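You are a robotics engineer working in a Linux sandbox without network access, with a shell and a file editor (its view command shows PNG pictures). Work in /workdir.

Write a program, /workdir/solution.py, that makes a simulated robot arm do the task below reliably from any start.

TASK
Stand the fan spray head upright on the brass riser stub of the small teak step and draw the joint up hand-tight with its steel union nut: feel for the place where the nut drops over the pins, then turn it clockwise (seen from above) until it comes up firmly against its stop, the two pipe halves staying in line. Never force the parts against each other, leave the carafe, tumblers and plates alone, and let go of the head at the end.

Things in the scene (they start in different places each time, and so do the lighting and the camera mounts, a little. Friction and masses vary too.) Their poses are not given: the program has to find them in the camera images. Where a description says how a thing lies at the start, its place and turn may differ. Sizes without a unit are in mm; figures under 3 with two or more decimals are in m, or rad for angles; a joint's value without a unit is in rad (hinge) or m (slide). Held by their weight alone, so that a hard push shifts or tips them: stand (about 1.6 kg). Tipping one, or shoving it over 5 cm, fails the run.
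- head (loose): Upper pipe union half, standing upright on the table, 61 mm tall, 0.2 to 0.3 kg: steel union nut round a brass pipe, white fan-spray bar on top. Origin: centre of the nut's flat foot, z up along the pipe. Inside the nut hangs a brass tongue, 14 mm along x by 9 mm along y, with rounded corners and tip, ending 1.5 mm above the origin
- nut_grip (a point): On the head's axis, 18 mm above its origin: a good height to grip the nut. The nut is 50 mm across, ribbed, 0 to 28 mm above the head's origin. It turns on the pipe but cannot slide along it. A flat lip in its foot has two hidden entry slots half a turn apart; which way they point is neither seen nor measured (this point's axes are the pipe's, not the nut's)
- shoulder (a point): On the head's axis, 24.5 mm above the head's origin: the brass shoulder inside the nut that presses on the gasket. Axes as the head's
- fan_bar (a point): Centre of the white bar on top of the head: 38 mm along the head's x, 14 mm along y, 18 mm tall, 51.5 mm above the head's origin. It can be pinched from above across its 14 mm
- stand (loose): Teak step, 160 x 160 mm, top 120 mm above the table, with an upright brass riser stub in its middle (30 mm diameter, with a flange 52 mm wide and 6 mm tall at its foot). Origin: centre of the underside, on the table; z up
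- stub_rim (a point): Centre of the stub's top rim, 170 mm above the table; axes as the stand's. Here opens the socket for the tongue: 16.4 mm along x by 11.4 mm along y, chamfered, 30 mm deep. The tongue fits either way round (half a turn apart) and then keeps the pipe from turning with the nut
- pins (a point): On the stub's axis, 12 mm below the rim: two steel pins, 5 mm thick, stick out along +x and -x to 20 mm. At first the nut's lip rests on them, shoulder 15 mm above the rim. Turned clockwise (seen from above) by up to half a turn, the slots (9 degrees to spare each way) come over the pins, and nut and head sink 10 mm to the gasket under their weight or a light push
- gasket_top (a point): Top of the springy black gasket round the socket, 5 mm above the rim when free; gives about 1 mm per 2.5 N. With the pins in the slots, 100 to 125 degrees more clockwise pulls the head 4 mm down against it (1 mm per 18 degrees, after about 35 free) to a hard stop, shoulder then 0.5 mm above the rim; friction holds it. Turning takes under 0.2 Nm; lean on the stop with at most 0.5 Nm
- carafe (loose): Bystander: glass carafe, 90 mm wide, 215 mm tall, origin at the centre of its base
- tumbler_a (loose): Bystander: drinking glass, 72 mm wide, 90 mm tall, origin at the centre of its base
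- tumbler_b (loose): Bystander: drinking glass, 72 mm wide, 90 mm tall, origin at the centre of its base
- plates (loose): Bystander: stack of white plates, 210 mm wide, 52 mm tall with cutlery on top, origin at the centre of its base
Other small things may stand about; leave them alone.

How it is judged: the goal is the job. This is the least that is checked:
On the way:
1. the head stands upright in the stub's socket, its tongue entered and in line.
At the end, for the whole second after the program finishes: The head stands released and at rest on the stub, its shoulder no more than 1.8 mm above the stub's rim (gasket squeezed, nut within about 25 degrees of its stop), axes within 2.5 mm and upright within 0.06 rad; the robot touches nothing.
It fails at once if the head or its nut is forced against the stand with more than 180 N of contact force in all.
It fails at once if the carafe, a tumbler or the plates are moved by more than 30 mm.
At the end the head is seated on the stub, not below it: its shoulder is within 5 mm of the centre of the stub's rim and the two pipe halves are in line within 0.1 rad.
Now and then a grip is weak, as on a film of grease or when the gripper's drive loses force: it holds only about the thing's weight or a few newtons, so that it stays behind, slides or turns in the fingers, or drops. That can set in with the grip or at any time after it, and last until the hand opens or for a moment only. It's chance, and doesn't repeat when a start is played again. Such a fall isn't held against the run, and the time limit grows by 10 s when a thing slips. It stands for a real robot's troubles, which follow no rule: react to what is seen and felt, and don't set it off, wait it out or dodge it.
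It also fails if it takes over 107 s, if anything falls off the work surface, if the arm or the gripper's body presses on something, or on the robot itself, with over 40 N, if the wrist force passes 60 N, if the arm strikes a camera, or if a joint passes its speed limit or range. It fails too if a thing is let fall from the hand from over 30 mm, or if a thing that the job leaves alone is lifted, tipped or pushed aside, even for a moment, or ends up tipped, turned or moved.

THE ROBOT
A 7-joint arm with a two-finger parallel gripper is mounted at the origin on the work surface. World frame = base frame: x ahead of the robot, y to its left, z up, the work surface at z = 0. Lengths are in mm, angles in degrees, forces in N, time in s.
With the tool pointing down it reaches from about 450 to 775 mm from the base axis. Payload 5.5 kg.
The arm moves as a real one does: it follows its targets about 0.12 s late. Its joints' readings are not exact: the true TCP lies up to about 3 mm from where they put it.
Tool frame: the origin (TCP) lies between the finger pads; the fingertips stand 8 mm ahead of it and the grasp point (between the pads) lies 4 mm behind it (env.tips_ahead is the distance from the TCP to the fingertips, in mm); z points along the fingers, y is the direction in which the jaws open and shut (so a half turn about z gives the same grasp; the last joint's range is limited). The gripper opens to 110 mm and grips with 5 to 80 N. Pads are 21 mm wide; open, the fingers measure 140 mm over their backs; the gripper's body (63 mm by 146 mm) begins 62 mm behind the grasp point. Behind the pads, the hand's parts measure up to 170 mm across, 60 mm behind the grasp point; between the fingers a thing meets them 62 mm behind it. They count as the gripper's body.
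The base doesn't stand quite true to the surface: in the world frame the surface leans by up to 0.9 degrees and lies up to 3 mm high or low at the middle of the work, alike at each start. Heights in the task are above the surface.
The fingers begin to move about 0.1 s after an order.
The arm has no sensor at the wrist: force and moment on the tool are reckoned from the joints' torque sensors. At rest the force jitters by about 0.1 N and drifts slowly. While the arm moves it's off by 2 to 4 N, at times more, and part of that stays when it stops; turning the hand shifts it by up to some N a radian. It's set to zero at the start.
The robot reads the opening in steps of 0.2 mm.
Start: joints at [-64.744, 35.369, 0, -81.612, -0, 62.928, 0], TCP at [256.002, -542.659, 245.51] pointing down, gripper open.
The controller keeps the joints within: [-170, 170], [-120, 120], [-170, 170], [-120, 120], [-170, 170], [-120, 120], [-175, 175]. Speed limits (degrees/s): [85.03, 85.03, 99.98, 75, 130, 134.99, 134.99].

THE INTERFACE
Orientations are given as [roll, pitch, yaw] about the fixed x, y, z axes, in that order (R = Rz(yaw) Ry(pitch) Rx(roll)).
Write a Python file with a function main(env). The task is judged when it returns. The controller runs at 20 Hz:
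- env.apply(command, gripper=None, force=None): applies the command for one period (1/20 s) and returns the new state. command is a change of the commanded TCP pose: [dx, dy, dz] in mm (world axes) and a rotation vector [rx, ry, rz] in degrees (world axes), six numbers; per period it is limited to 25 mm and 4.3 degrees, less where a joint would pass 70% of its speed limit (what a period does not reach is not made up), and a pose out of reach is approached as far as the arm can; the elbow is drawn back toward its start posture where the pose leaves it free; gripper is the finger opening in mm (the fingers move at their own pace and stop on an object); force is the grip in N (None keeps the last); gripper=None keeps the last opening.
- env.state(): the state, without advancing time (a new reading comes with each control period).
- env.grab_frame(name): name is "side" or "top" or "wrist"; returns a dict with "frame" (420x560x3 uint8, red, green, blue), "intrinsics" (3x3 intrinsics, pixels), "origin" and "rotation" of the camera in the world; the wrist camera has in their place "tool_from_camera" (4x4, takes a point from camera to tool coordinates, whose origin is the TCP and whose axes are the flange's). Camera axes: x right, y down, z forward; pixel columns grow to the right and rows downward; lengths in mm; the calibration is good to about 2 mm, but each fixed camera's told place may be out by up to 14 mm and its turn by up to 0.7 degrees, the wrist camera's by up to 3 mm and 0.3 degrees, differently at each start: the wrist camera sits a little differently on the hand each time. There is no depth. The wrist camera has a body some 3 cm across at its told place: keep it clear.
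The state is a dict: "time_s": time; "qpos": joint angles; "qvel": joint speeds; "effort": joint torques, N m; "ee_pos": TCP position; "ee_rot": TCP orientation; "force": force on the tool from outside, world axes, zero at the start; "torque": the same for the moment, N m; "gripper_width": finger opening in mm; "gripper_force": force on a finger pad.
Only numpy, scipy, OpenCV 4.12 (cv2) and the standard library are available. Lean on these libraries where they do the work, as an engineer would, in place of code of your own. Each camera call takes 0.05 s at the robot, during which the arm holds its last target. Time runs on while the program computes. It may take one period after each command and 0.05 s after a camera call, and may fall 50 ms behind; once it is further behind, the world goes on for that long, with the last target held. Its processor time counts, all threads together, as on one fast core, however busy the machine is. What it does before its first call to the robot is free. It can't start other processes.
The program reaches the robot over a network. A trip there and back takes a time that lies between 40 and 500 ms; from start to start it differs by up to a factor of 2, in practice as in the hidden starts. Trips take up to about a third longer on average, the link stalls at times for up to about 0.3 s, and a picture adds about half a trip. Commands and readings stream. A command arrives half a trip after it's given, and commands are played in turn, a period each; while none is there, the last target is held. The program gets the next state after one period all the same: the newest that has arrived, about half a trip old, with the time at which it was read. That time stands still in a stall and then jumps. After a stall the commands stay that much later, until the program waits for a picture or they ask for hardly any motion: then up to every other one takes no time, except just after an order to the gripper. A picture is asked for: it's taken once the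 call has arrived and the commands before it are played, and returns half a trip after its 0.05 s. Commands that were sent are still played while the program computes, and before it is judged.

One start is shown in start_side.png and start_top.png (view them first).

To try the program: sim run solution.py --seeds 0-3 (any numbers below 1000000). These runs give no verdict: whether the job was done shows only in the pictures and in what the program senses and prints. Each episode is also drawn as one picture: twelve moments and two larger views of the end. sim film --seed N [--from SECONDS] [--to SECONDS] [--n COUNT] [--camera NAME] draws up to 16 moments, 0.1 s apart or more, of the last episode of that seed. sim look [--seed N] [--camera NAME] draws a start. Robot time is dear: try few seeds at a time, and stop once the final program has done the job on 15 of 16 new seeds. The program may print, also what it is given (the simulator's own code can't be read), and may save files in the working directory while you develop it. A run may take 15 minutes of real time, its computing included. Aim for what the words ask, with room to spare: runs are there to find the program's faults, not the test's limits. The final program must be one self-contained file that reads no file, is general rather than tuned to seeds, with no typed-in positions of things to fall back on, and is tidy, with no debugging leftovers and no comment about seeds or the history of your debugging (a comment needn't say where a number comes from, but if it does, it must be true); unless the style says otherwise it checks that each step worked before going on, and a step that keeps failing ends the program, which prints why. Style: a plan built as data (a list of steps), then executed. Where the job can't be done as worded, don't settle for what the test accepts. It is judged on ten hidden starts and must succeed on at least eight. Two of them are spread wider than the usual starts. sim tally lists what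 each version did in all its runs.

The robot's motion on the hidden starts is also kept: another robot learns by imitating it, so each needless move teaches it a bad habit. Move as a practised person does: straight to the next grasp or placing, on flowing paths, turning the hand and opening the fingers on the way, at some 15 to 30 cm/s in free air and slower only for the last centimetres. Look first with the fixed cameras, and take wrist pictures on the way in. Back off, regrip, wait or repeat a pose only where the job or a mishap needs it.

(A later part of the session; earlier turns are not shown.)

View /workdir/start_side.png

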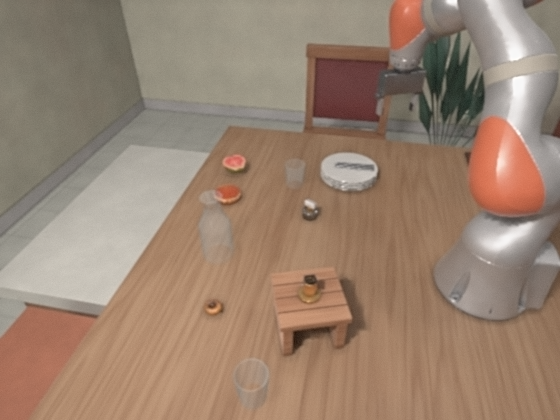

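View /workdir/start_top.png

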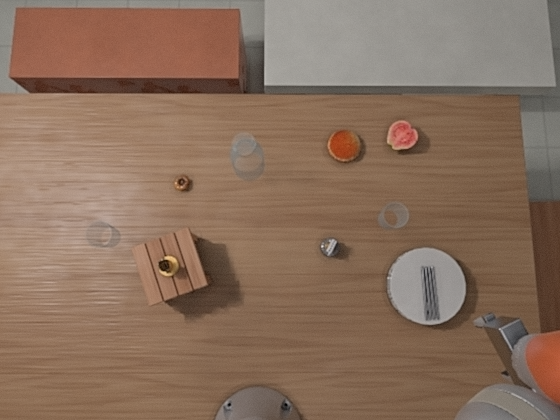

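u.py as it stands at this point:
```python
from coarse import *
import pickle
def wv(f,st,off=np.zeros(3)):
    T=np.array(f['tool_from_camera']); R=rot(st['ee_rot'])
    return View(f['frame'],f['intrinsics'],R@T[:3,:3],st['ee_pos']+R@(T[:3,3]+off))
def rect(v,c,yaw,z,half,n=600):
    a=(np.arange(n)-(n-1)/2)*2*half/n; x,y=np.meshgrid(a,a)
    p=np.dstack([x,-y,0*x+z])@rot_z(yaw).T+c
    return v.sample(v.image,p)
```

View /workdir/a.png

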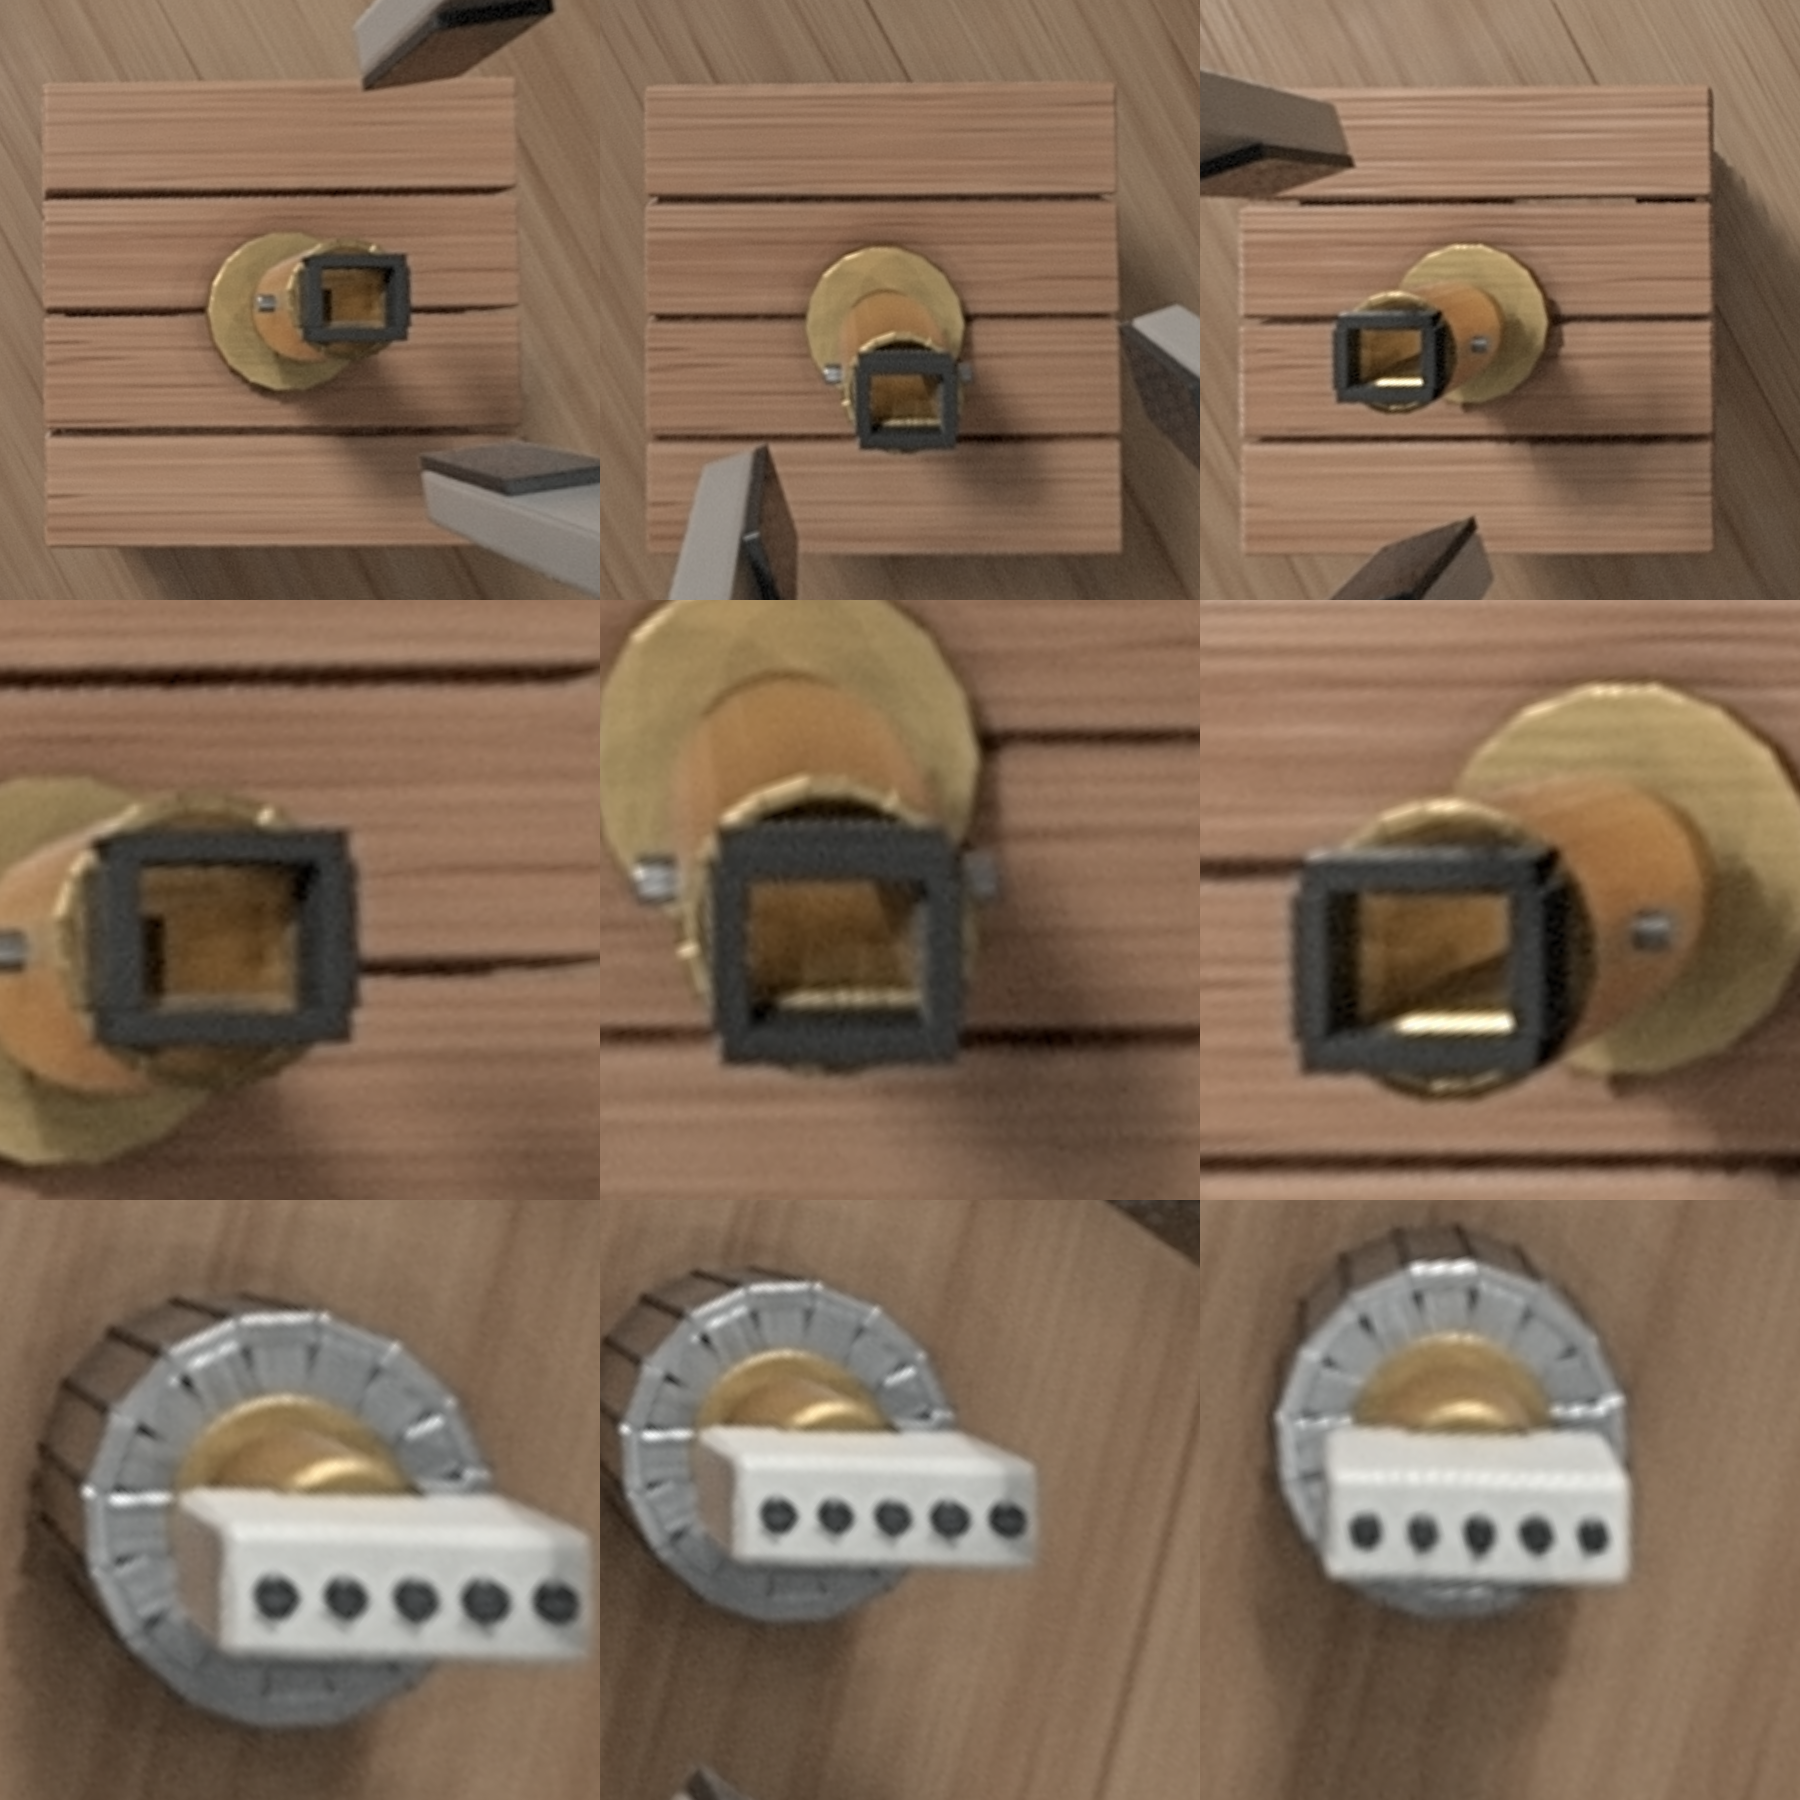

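```bash
cd /workdir; cat > fine.py <<'E'
from scipy.optimize import least_squares
from collections import namedtuple
from functools import cached_property
Edge=namedtuple('Edge','points normals cue weight')
def cues(image):
    r,g,b=image.transpose(2,0,1)
    lr,lg,lb=np.log(image+8).transpose(2,0,1)
    return dict(steel=(b-0.6*r)/40, dark=-(r+g+b)/300, gasket=-(r-0.6*b)/40, brass=(g-0.55*r-0.45*b)/12, gap=-lg, border=np.ascontiguousarray(np.dstack([lg,3*(lr-lg),3*(lg-lb)])))
def circle(r,z,n,x=0):
    a=np.linspace(0,2*np.pi,n,endpoint=False); N=np.c_[np.cos(a),np.sin(a),0*a]
    return N*r+[x,0,z],N
def line(normal,dist,along,z):
    n=np.array([*normal,0.]); t=np.array([-n[1],n[0],0])
    return n*dist+np.outer(along,t)+[0,0,z],np.tile(n,(len(along),1))
def hidden_by_box(P,eye,lo,hi):
    d=eye-P+1e-9; a,b=(np.array(lo)-P)/d,(np.array(hi)-P)/d
    return np.maximum(np.minimum(a,b).max(1),0)<np.maximum(a,b).min(1)
SIDES=((1,0),(0,1),(-1,0),(0,-1))
HD=dict(r=25.,pitch=7.2,zd=61.,rd=2.,rb=14.,zb=28.)
def head_edges(eye,D=HD):
    E=[]
    for (P,N),cue,w in ((circle(D['r'],28,96),'steel',1),):
        k=~hidden_by_box(P,eye,(-21,-9,41),(21,9,62)); E.append(Edge(P[k],N[k],cue,w))
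    for i in range(-2,3): E.append(Edge(*circle(D['rd'],D['zd'],10,i*D['pitch']),'dark',1))
    return E
SD=dict(gx=12.6,gy=10.5,ix=9.3,iy=6.8,gap=40.,hx=80.,hy=79.,rf=26.,zg=170.)
def stand_edges(eye,D=SD):
    E=[]
    def add(PN,cue,w,hide=True):
        P,N=PN
        k=~hidden_by_box(P,eye,(-17,-17,135),(17,17,176)) if hide else np.ones(len(P),bool)
        E.append(Edge(P[k],N[k],cue,w))
    for n in SIDES:
        d,h=(D['gx'],7) if n[0] else (D['gy'],10)
        facing=np.dot(n,eye[:2])>d
        if not facing or not 1: pass
        add(line(n,d,np.linspace(-h,h,14),D['zg'] if facing else 175),'gasket',1,False)
        add(line(n,D['hx'] if n[0] else D['hy'],np.linspace(-72,72,24),120),'border',.5)
    add(circle(D['rf'],126,64),'brass',1)
    a=np.linspace(-66,66,34)
    for k in (-1,0,1): add(line((0,1),k*D['gap'],a if k else a[abs(a)>34],120),'gap',.7)
    return E
def place(pose,P): return P@rot(pose[3:6]).T+pose[:3]
def find_edges(view,L,edges,pose,reach):
    s=np.arange(-reach-1.5,reach+1.51,0.2); out=[]
    for e in edges:
        if not len(e.points): out.append((np.zeros(0,bool),np.zeros((0,2)),np.zeros((0,2)))); continue
        pts=place(pose,e.points[:,None]+e.normals[:,None]*s[:,None])
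        prof=view.sample(L[e.cue],pts)
        if e.cue=='gap': resp=-ndimage.gaussian_filter1d(prof,5,1,order=2,mode='nearest')*25*2
        elif e.cue=='border': resp=np.linalg.norm(ndimage.gaussian_filter1d(prof,3,1,order=1,mode='nearest'),axis=2)*15
        else: resp=-ndimage.gaussian_filter1d(prof,2.5,1,order=1,mode='nearest')*7
        resp=resp[:,7:-7]; i=resp.argmax(1); n=np.arange(len(i)); j=i.clip(1,resp.shape[1]-2)
        a,b,c=resp[n,j-1],resp[n,j],resp[n,j+1]
        at=s[7+j]+0.1*((a-c)/np.minimum(a-2*b+c,-1e-9)).clip(-1,1)
        P=e.points+e.normals*at[:,None]
        q=view.project(place(pose,P)); t=view.project(place(pose,P+np.cross([0,0,1],e.normals)))-q
        nn=t[:,::-1]*[-1,1]/np.linalg.norm(t,axis=1,keepdims=True)
        ok=(i==j)&(b>0.12)&(q>3).all(1)&(q[:,0]<556)&(q[:,1]<388)
        out.append((ok,q,nn))
    return out
def eye_in(view,pose): return (view.origin-pose[:3])@rot(pose[3:6])
def fit(view,L,model,pose,sigma,reaches=(3,1.5,1)):
    p0=pose=np.array(pose,float)
    for reach in reaches:
        E=model(eye_in(view,pose)); F=find_edges(view,L,E,pose,reach)
        P,q,n,w=(np.concatenate(x) for x in zip(*[(e.points[k],q[k],n[k],np.full(k.sum(),e.weight)) for e,(k,q,n) in zip(E,F)]))
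        def res(p): return np.r_[w*((view.project(place(p,P))-q)*n).sum(1),(p-p0)/sigma]
        r=least_squares(res,pose,loss='soft_l1' if reach>2 else 'cauchy',f_scale=0.6,max_nfev=12); pose=r.x
    return pose,(abs(r.fun[:-6])<1).sum()/sum(len(e.points) for e in E)
def search(view,L,model,pose,span,step,yaws=(0,)):
    g=np.arange(-span,span+.1,step); sh=np.stack(np.meshgrid(g,g,[0]),-1).reshape(-1,1,3); best=(-1e9,None)
    for dy in yaws:
        p=pose+[0,0,0,0,0,dy]; sc=0
        for e in model(eye_in(view,p)):
            if e.cue in('border','gap') or not len(e.points): continue
            P,N=e.points[::2],e.normals[::2]
            sc=sc+(view.sample(L[e.cue],place(p,P-1.5*N)+sh)-view.sample(L[e.cue],place(p,P+1.5*N)+sh)).clip(-.6,.6).sum(1)
        if sc.max()>best[0]: best=(sc.max(),p+np.r_[sh[sc.argmax(),0],0,0,0])
    return best[1]
def draw(view,L,model,pose,half=70,k=4):
    E=model(eye_in(view,pose)); F=find_edges(view,L,E,pose,1.)
    c=view.project(place(pose,E[0].points).mean(0)).astype(int); o=c-half
    im=cv2.warpAffine(view.image,np.array([[k,0,-o[0]*k],[0,k,-o[1]*k]],float),(2*half*k,)*2,flags=cv2.INTER_CUBIC).clip(0,255).astype('u1')
    for e,(ok,q,n) in zip(E,F):
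        for p,g in zip(view.project(place(pose,e.points)),ok): cv2.circle(im,((p-o)*k).round().astype(int),1,(0,255,0) if g else (255,0,0),-1)
    return im
E
cat > ba.py <<'E'
from u import *
exec(open('fine.py').read())
import sys,time
np.set_printoptions(precision=2,suppress=True,linewidth=170)
ims=[]
for name in sys.argv[1:]:
    d=pickle.load(open(f'd/{name}.pkl','rb')); obs=[]
    for tag,f,st in d['pics']:
        if tag not in 'hs': continue
        v=wv(f,st);t=time.time(); L=cues(v.image)
        m,p=(head_edges,np.r_[d['H'],0,0,d['hy']]) if tag=='h' else (stand_edges,np.r_[d['S'],0,0,d['sy']])
        p=search(v,L,m,p,26,2); p,q=fit(v,L,m,p,np.array([20,20,5,.5,.5,10]))
        print(tag,p,'%.2f %.2f'%(q,time.time()-t)); obs.append((tag,f,st,L,m,p))
        ims.append(draw(v,L,m,p,*((70,3) if tag=='h' else (105,2))))
    hk,sk=['r','pitch','zd','rd'],['gx','gy','gap','hy','rf','zg']
    x=np.r_[np.zeros(6),[o[5] for o in obs if o[0]=='h'][-1],[o[5] for o in obs if o[0]=='s'][1],[HD[k] for k in hk],[SD[k] for k in sk]]
    M=[]
    for tag,f,st,L,m,p in obs:
        v=wv(f,st); eye=eye_in(v,p); M.append((eye,find_edges(v,L,m(eye),p,1.)))
    def res(x,split=False):
        out=[]
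        for (tag,f,st,L,m,p),(eye,F) in zip(obs,M):
            v=wv(f,st,x[:3]); v.R=v.R@rot(x[3:6])
            D={**HD,**dict(zip(hk,x[18:22]))} if tag=='h' else {**SD,**dict(zip(sk,x[22:]))}
            E0=m(eye); E=m(eye,D); pose=x[6:12] if tag=='h' else x[12:18]
            out.append(np.concatenate([e.weight*((v.project(place(pose,e.points[k]))-q[k])*n[k]).sum(1) for e,(k,q,n) in zip(E,F)]))
        return out if split else np.r_[np.concatenate(out),x[:3]/3,x[3:6]/.2]
    import __main__
    hb=hidden_by_box; cache={}
    def hidden_by_box(P,eye,lo,hi):
        key=(len(P),tuple(eye),tuple(np.round(P[0]/12.7+.13)),tuple(np.round(P[-1]/12.7+.13)))
        if key not in cache: cache[key]=hb(P,eye,lo,hi)
        return cache[key]
    r=least_squares(res,x,loss='soft_l1',f_scale=.5); x=r.x; print([np.median(abs(a)).round(2) for a in res(x,1)])
    hidden_by_box=hb
    print('cam',x[:6],'\nhead',x[6:12],'\nstand',x[12:18],'\n',dict(zip(hk+sk,x[18:].round(2).tolist())))
cv2.imwrite('a.png',np.vstack([np.hstack(ims[i:i+4]) for i in range(0,len(ims)-3,4)][:4])[...,::-1])
E
python3 ba.py e0 e1
```

View /workdir/a.png

```text
h [ 529.14 -216.53    5.39   -0.28   -0.05   14.1 ] 1.00 0.04
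h [ 530.04 -215.48    3.56    0.08    0.31   13.4 ] 0.97 0.05
h [ 529.99 -214.64    4.64   -0.51    0.31   13.7 ] 1.00 0.03
h [ 529.73 -214.31    4.23   -0.49    0.52   13.28] 0.91 0.03
s [548.28  89.9   -2.37  -0.48  -0.31 -28.1 ] 0.86 0.04
s [548.52  89.27  -2.17  -0.7   -0.62 -28.06] 0.86 0.03
s [546.59  88.81  -1.63   0.04  -0.13 -28.18] 0.89 0.04
s [543.79  90.88  -2.37   0.5   -0.25 -28.21] 0.86 0.03
s [544.24  91.75  -1.74   0.71  -0.12 -28.51] 0.69 0.04
Traceback (most recent call last):
  File "/workdir/ba.py", line 34, in <module>
    r=least_squares(res,x,loss='soft_l1',f_scale=.5); x=r.x; print([np.median(abs(a)).round(2) for a in res(x,1)])
  File "/workdir/ba.py", line 26, in res
    out.append(np.concatenate([e.weight*((v.project(place(pose,e.points[k]))-q[k])*n[k]).sum(1) for e,(k,q,n) in zip(E,F)]))
                                                               ~~~~~~~~^^^
IndexError: boolean index did not match indexed array along axis 0; size of axis is 96 but size of corresponding boolean axis is 79
```

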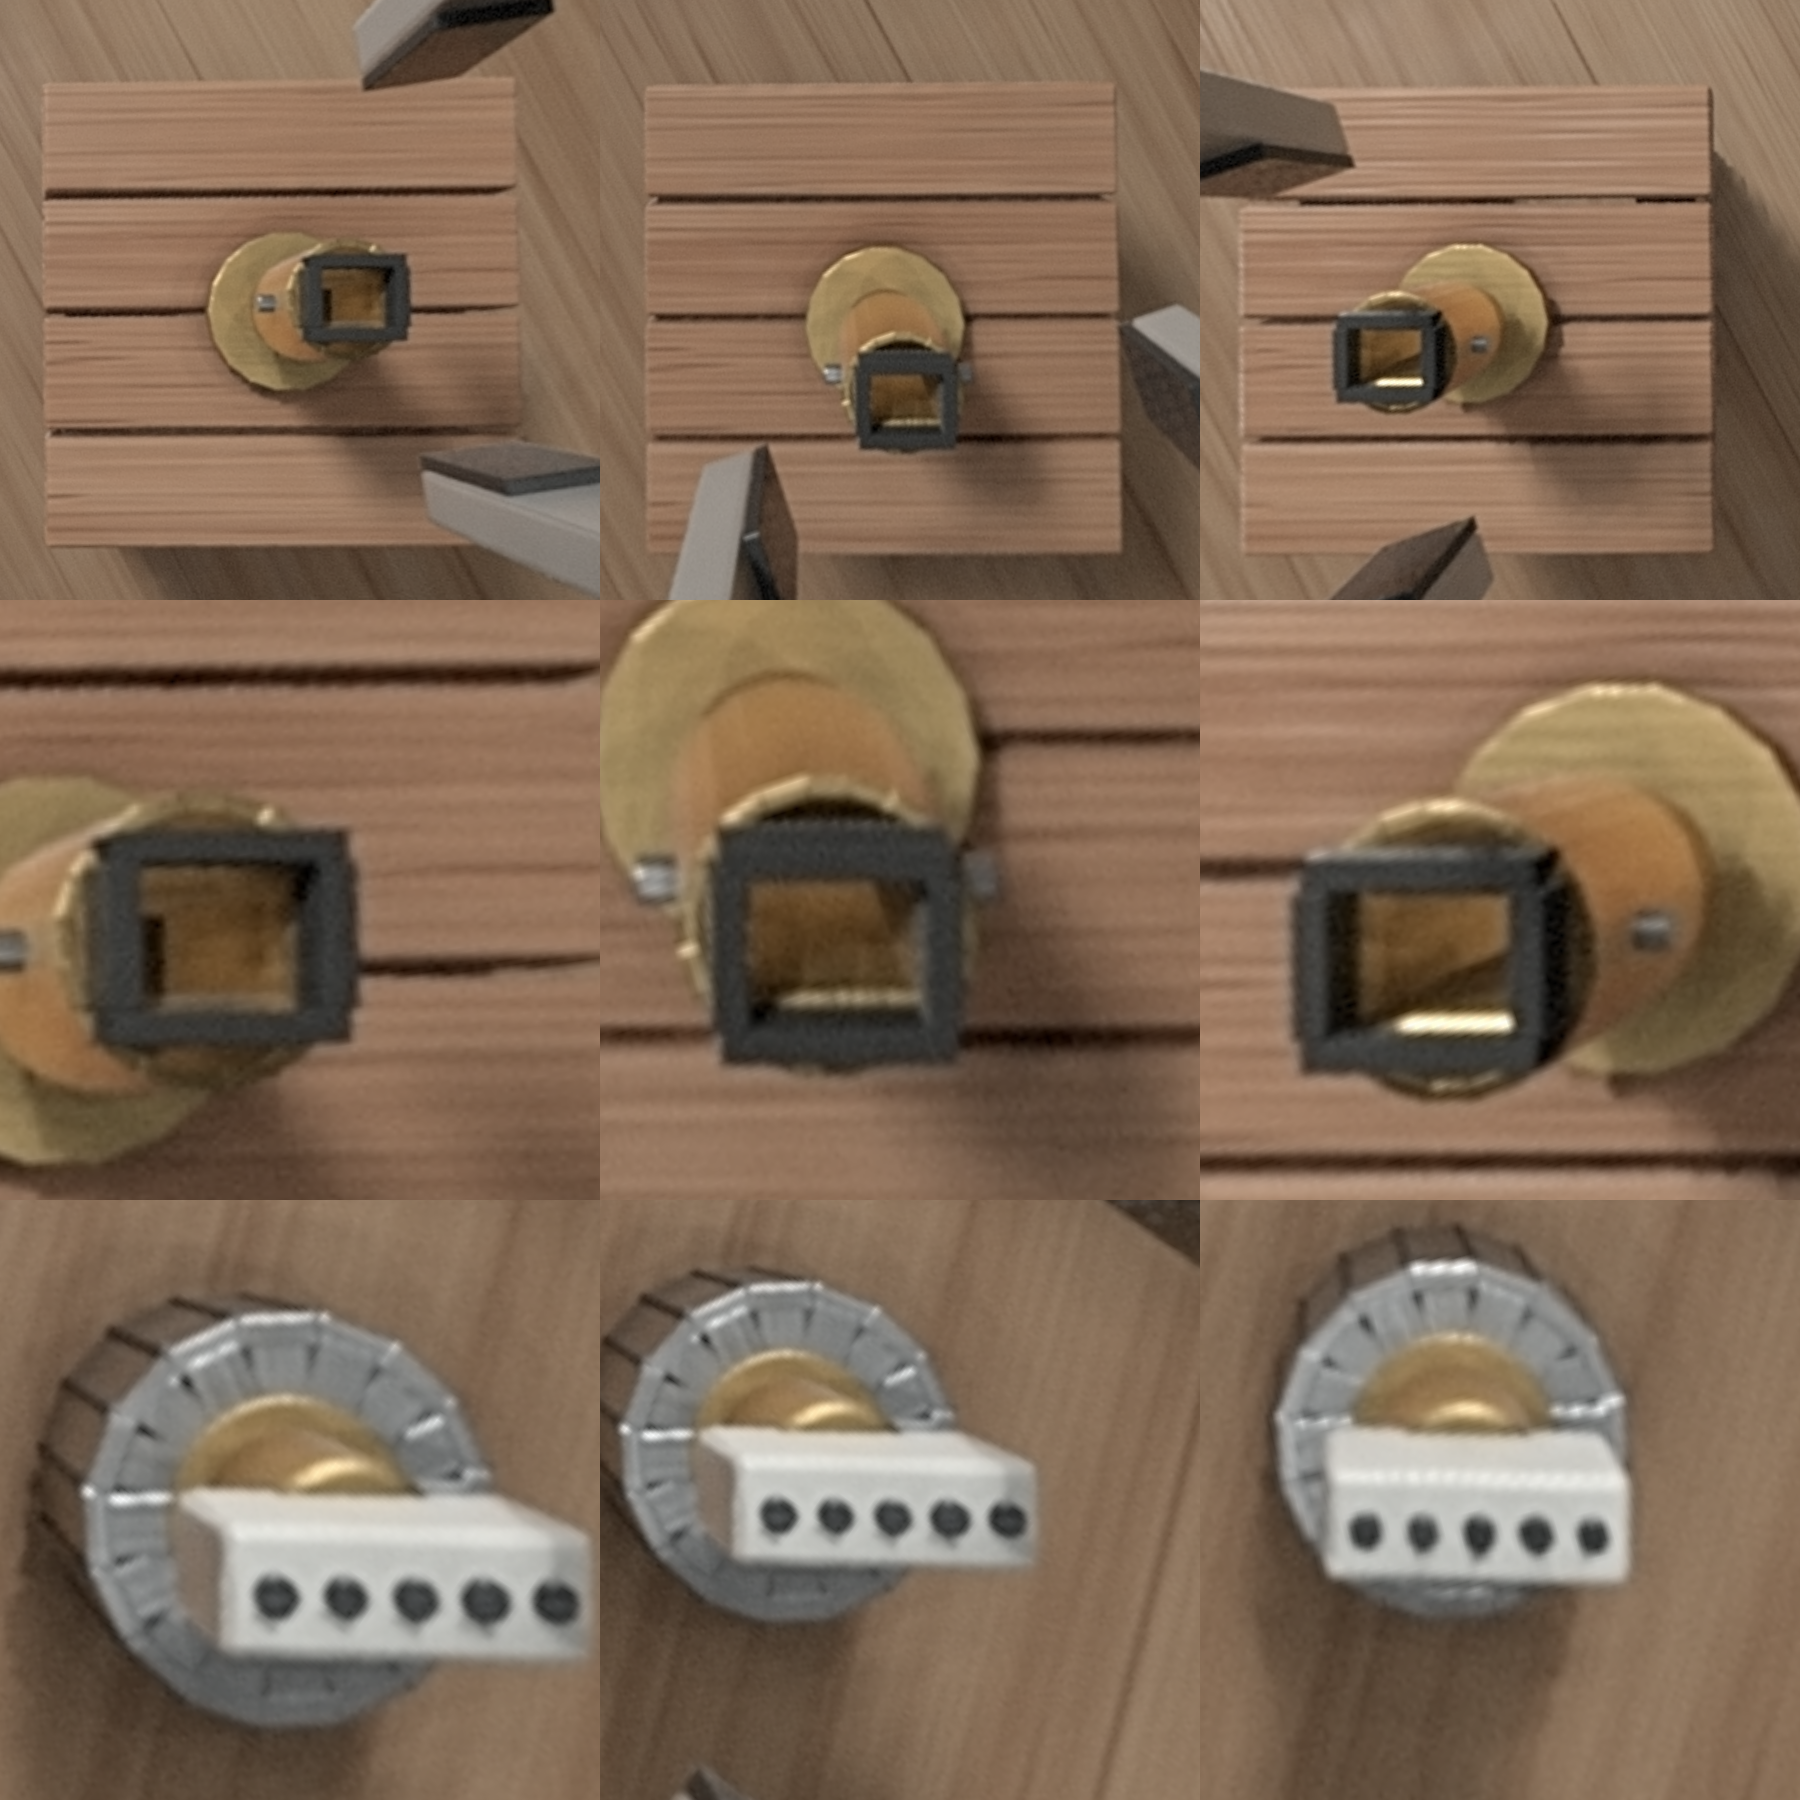

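```bash
cd /workdir; python3 - <<'E'
s=open('ba.py').read()
a=s.index("    import __main__"); b=s.index("    r=least_squares")
s=s[:a]+s[b:]
s=s.replace("    hidden_by_box=hb\n","")
s=s.replace("E0=m(eye); E=m(eye,D);","E=frozen(m,eye,D);")
s=s.replace("ims=[]\n","""ims=[]
def frozen(m,eye,D):
    global hidden_by_box
    hb=hidden_by_box; rec=[]
    def a(*x): rec.append(hb(*x)); return rec[-1]
    hidden_by_box=a; m(eye); hidden_by_box=lambda *x: rec.pop(0); E=m(eye,D); hidden_by_box=hb
    return E
def dist(v,uv,k):
    c=v.K[:2,2]; d=(uv-c)/v.K[0,0]; return c+(uv-c)*(1+k*(d*d).sum(1,keepdims=True))
""")
s=s.replace("v.project(place(pose,e.points[k]))","dist(v,v.project(place(pose,e.points[k])),x[-1])").replace("[SD[k] for k in sk]]","[SD[k] for k in sk],0]").replace("hk+sk,","hk+sk+['k1'],").replace("round(2).tolist","round(3).tolist")
open('ba.py','w').write(s)
E
python3 ba.py e0 e1
```

View /workdir/a.png

```text
h [ 529.14 -216.53    5.39   -0.28   -0.05   14.1 ] 1.00 0.05
h [ 530.04 -215.48    3.56    0.08    0.31   13.4 ] 0.97 0.04
h [ 529.99 -214.64    4.64   -0.51    0.31   13.7 ] 1.00 0.05
h [ 529.73 -214.31    4.23   -0.49    0.52   13.28] 0.91 0.04
s [548.28  89.9   -2.37  -0.48  -0.31 -28.1 ] 0.86 0.07
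s [548.52  89.27  -2.17  -0.7   -0.62 -28.06] 0.86 0.08
s [546.59  88.81  -1.63   0.04  -0.13 -28.18] 0.89 0.06
s [543.79  90.88  -2.37   0.5   -0.25 -28.21] 0.86 0.06
s [544.24  91.75  -1.74   0.71  -0.12 -28.51] 0.69 0.07
[np.float64(0.23), np.float64(0.24), np.float64(0.22), np.float64(0.38), np.float64(0.2), np.float64(0.27), np.float64(0.29), np.float64(0.26), np.float64(0.35)]
cam [-2.07  2.7  -0.    0.06  0.37 -0.17] 
head [ 529.06 -215.33    0.52   -0.56   -0.27   14.07] 
stand [546.3   90.77  -2.6    0.12  -0.39 -27.87] 
 {'r': 25.489, 'pitch': 7.057, 'zd': 62.242, 'rd': 2.085, 'gx': 12.933, 'gy': 10.888, 'gap': 40.271, 'hy': 78.821, 'rf': 25.94, 'zg': 170.561, 'k1': 0.001}
h [571.4  -64.18  -1.32  -0.03  -0.11  -8.69] 0.98 0.04
h [570.61 -63.54  -1.1   -0.12   0.13  -9.07] 0.98 0.04
h [569.75 -63.5   -0.76  -0.05   0.49  -8.93] 1.00 0.05
h [569.26 -63.57  -0.95  -0.28   0.62  -8.78] 0.88 0.05
s [512.14 261.7   -7.82  -0.29  -0.19 -24.34] 0.80 0.07
s [512.47 261.73  -7.92  -0.19  -0.38 -24.37] 0.70 0.06
s [512.53 261.39  -7.54   0.03  -0.38 -24.34] 0.76 0.05
s [511.28 262.35  -6.74   0.36   0.04 -24.33] 0.72 0.06
s [510.93 263.03  -6.62   0.56   0.24 -24.5 ] 0.69 0.07
[np.float64(0.35), np.float64(0.27), np.float64(0.23), np.float64(0.4), np.float64(0.21), np.float64(0.28), np.float64(0.37), np.float64(0.26), np.float64(0.31)]
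cam [0.27 0.68 0.   0.13 0.04 0.06] 
head [571.01 -64.57  -4.4   -0.27  -0.18  -8.68] 
stand [512.02 262.16  -7.68   0.21  -0.32 -24.4 ] 
 {'r': 25.372, 'pitch': 7.038, 'zd': 62.125, 'rd': 2.103, 'gx': 12.882, 'gy': 10.812, 'gap': 40.09, 'hy': 78.892, 'rf': 25.86, 'zg': 170.509, 'k1': -0.006}
```

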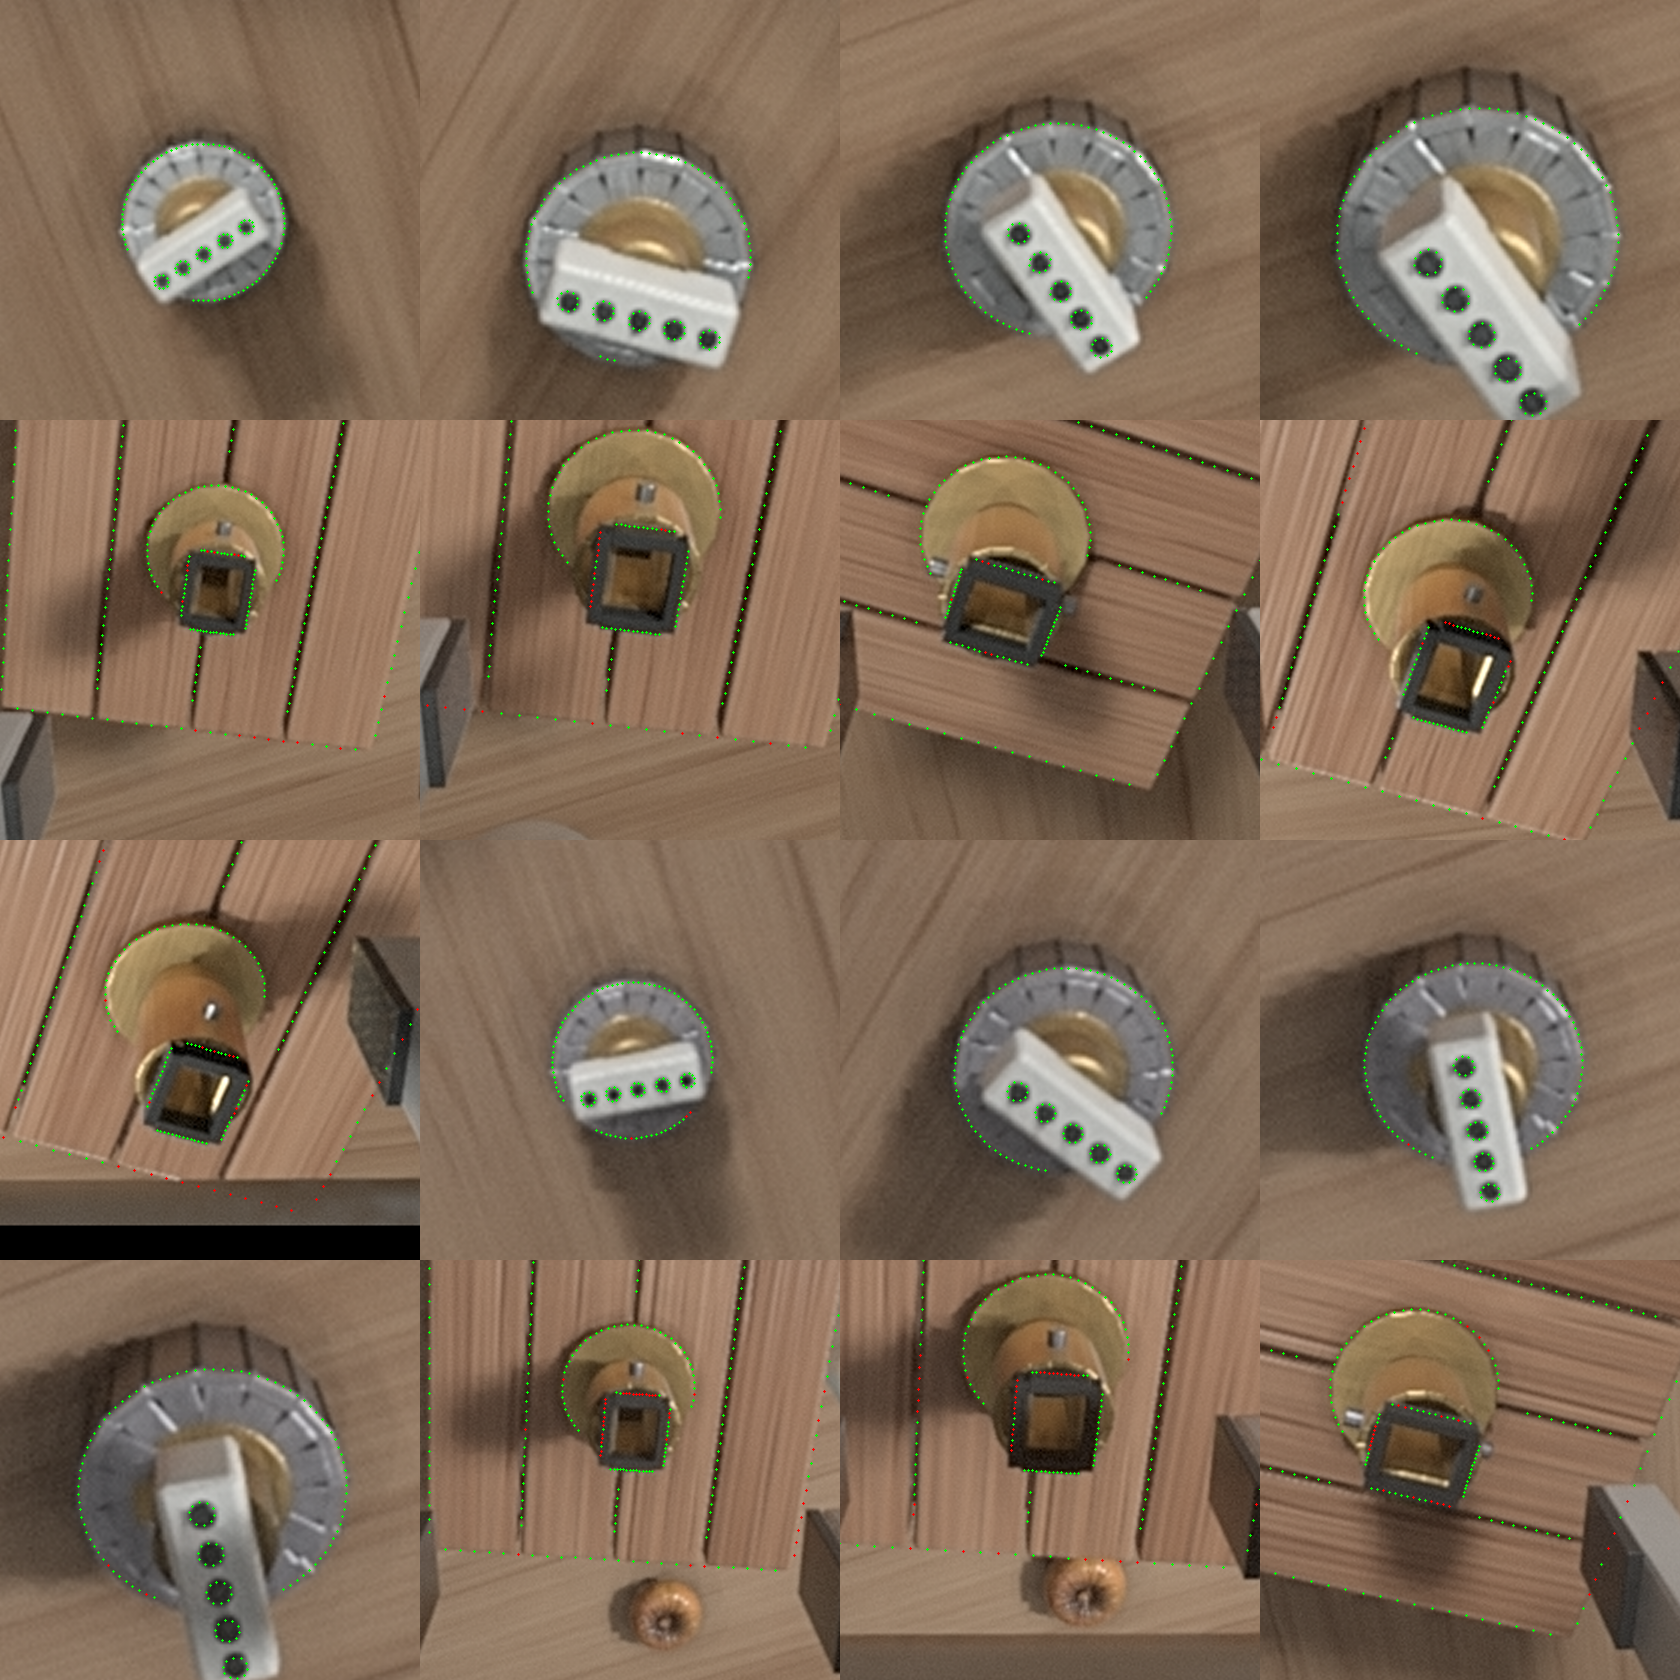

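```bash
cd /workdir; python3 -c "
from u import *
R=[]
for e,off in ((0,[-2.07,2.7,0]),(1,[.27,.68,0])):
  d=pickle.load(open(f'd/e{e}.pkl','rb'));r=[]
  for i in (1,3):
    _,f,st=d['pics'][i]; T=np.array(f['tool_from_camera']); v=View(f['frame'],f['intrinsics'],T[:3,:3],T[:3,3]+off); w=st['gripper_width']/2; print(w)
    for s,x0 in ((1,110),(-1,365)):
      im=cv2.resize(f['frame'][260:410,x0:x0+110],None,fx=4,fy=4,interpolation=cv2.INTER_CUBIC)
      for x in (-10.5,10.5):
        for z in (8,-4,-16):
          cv2.circle(im,((v.project([x,s*w,z])-[x0,260]+.5)*4).astype(int),2,(0,255,0),-1)
      r.append(im)
  R.append(np.hstack(r))
cv2.imwrite('a.png',np.vstack(R)[...,::-1].astype('u1'))
"
```

View /workdir/a.png

```text
40.051
40.051
40.051
40.051
```

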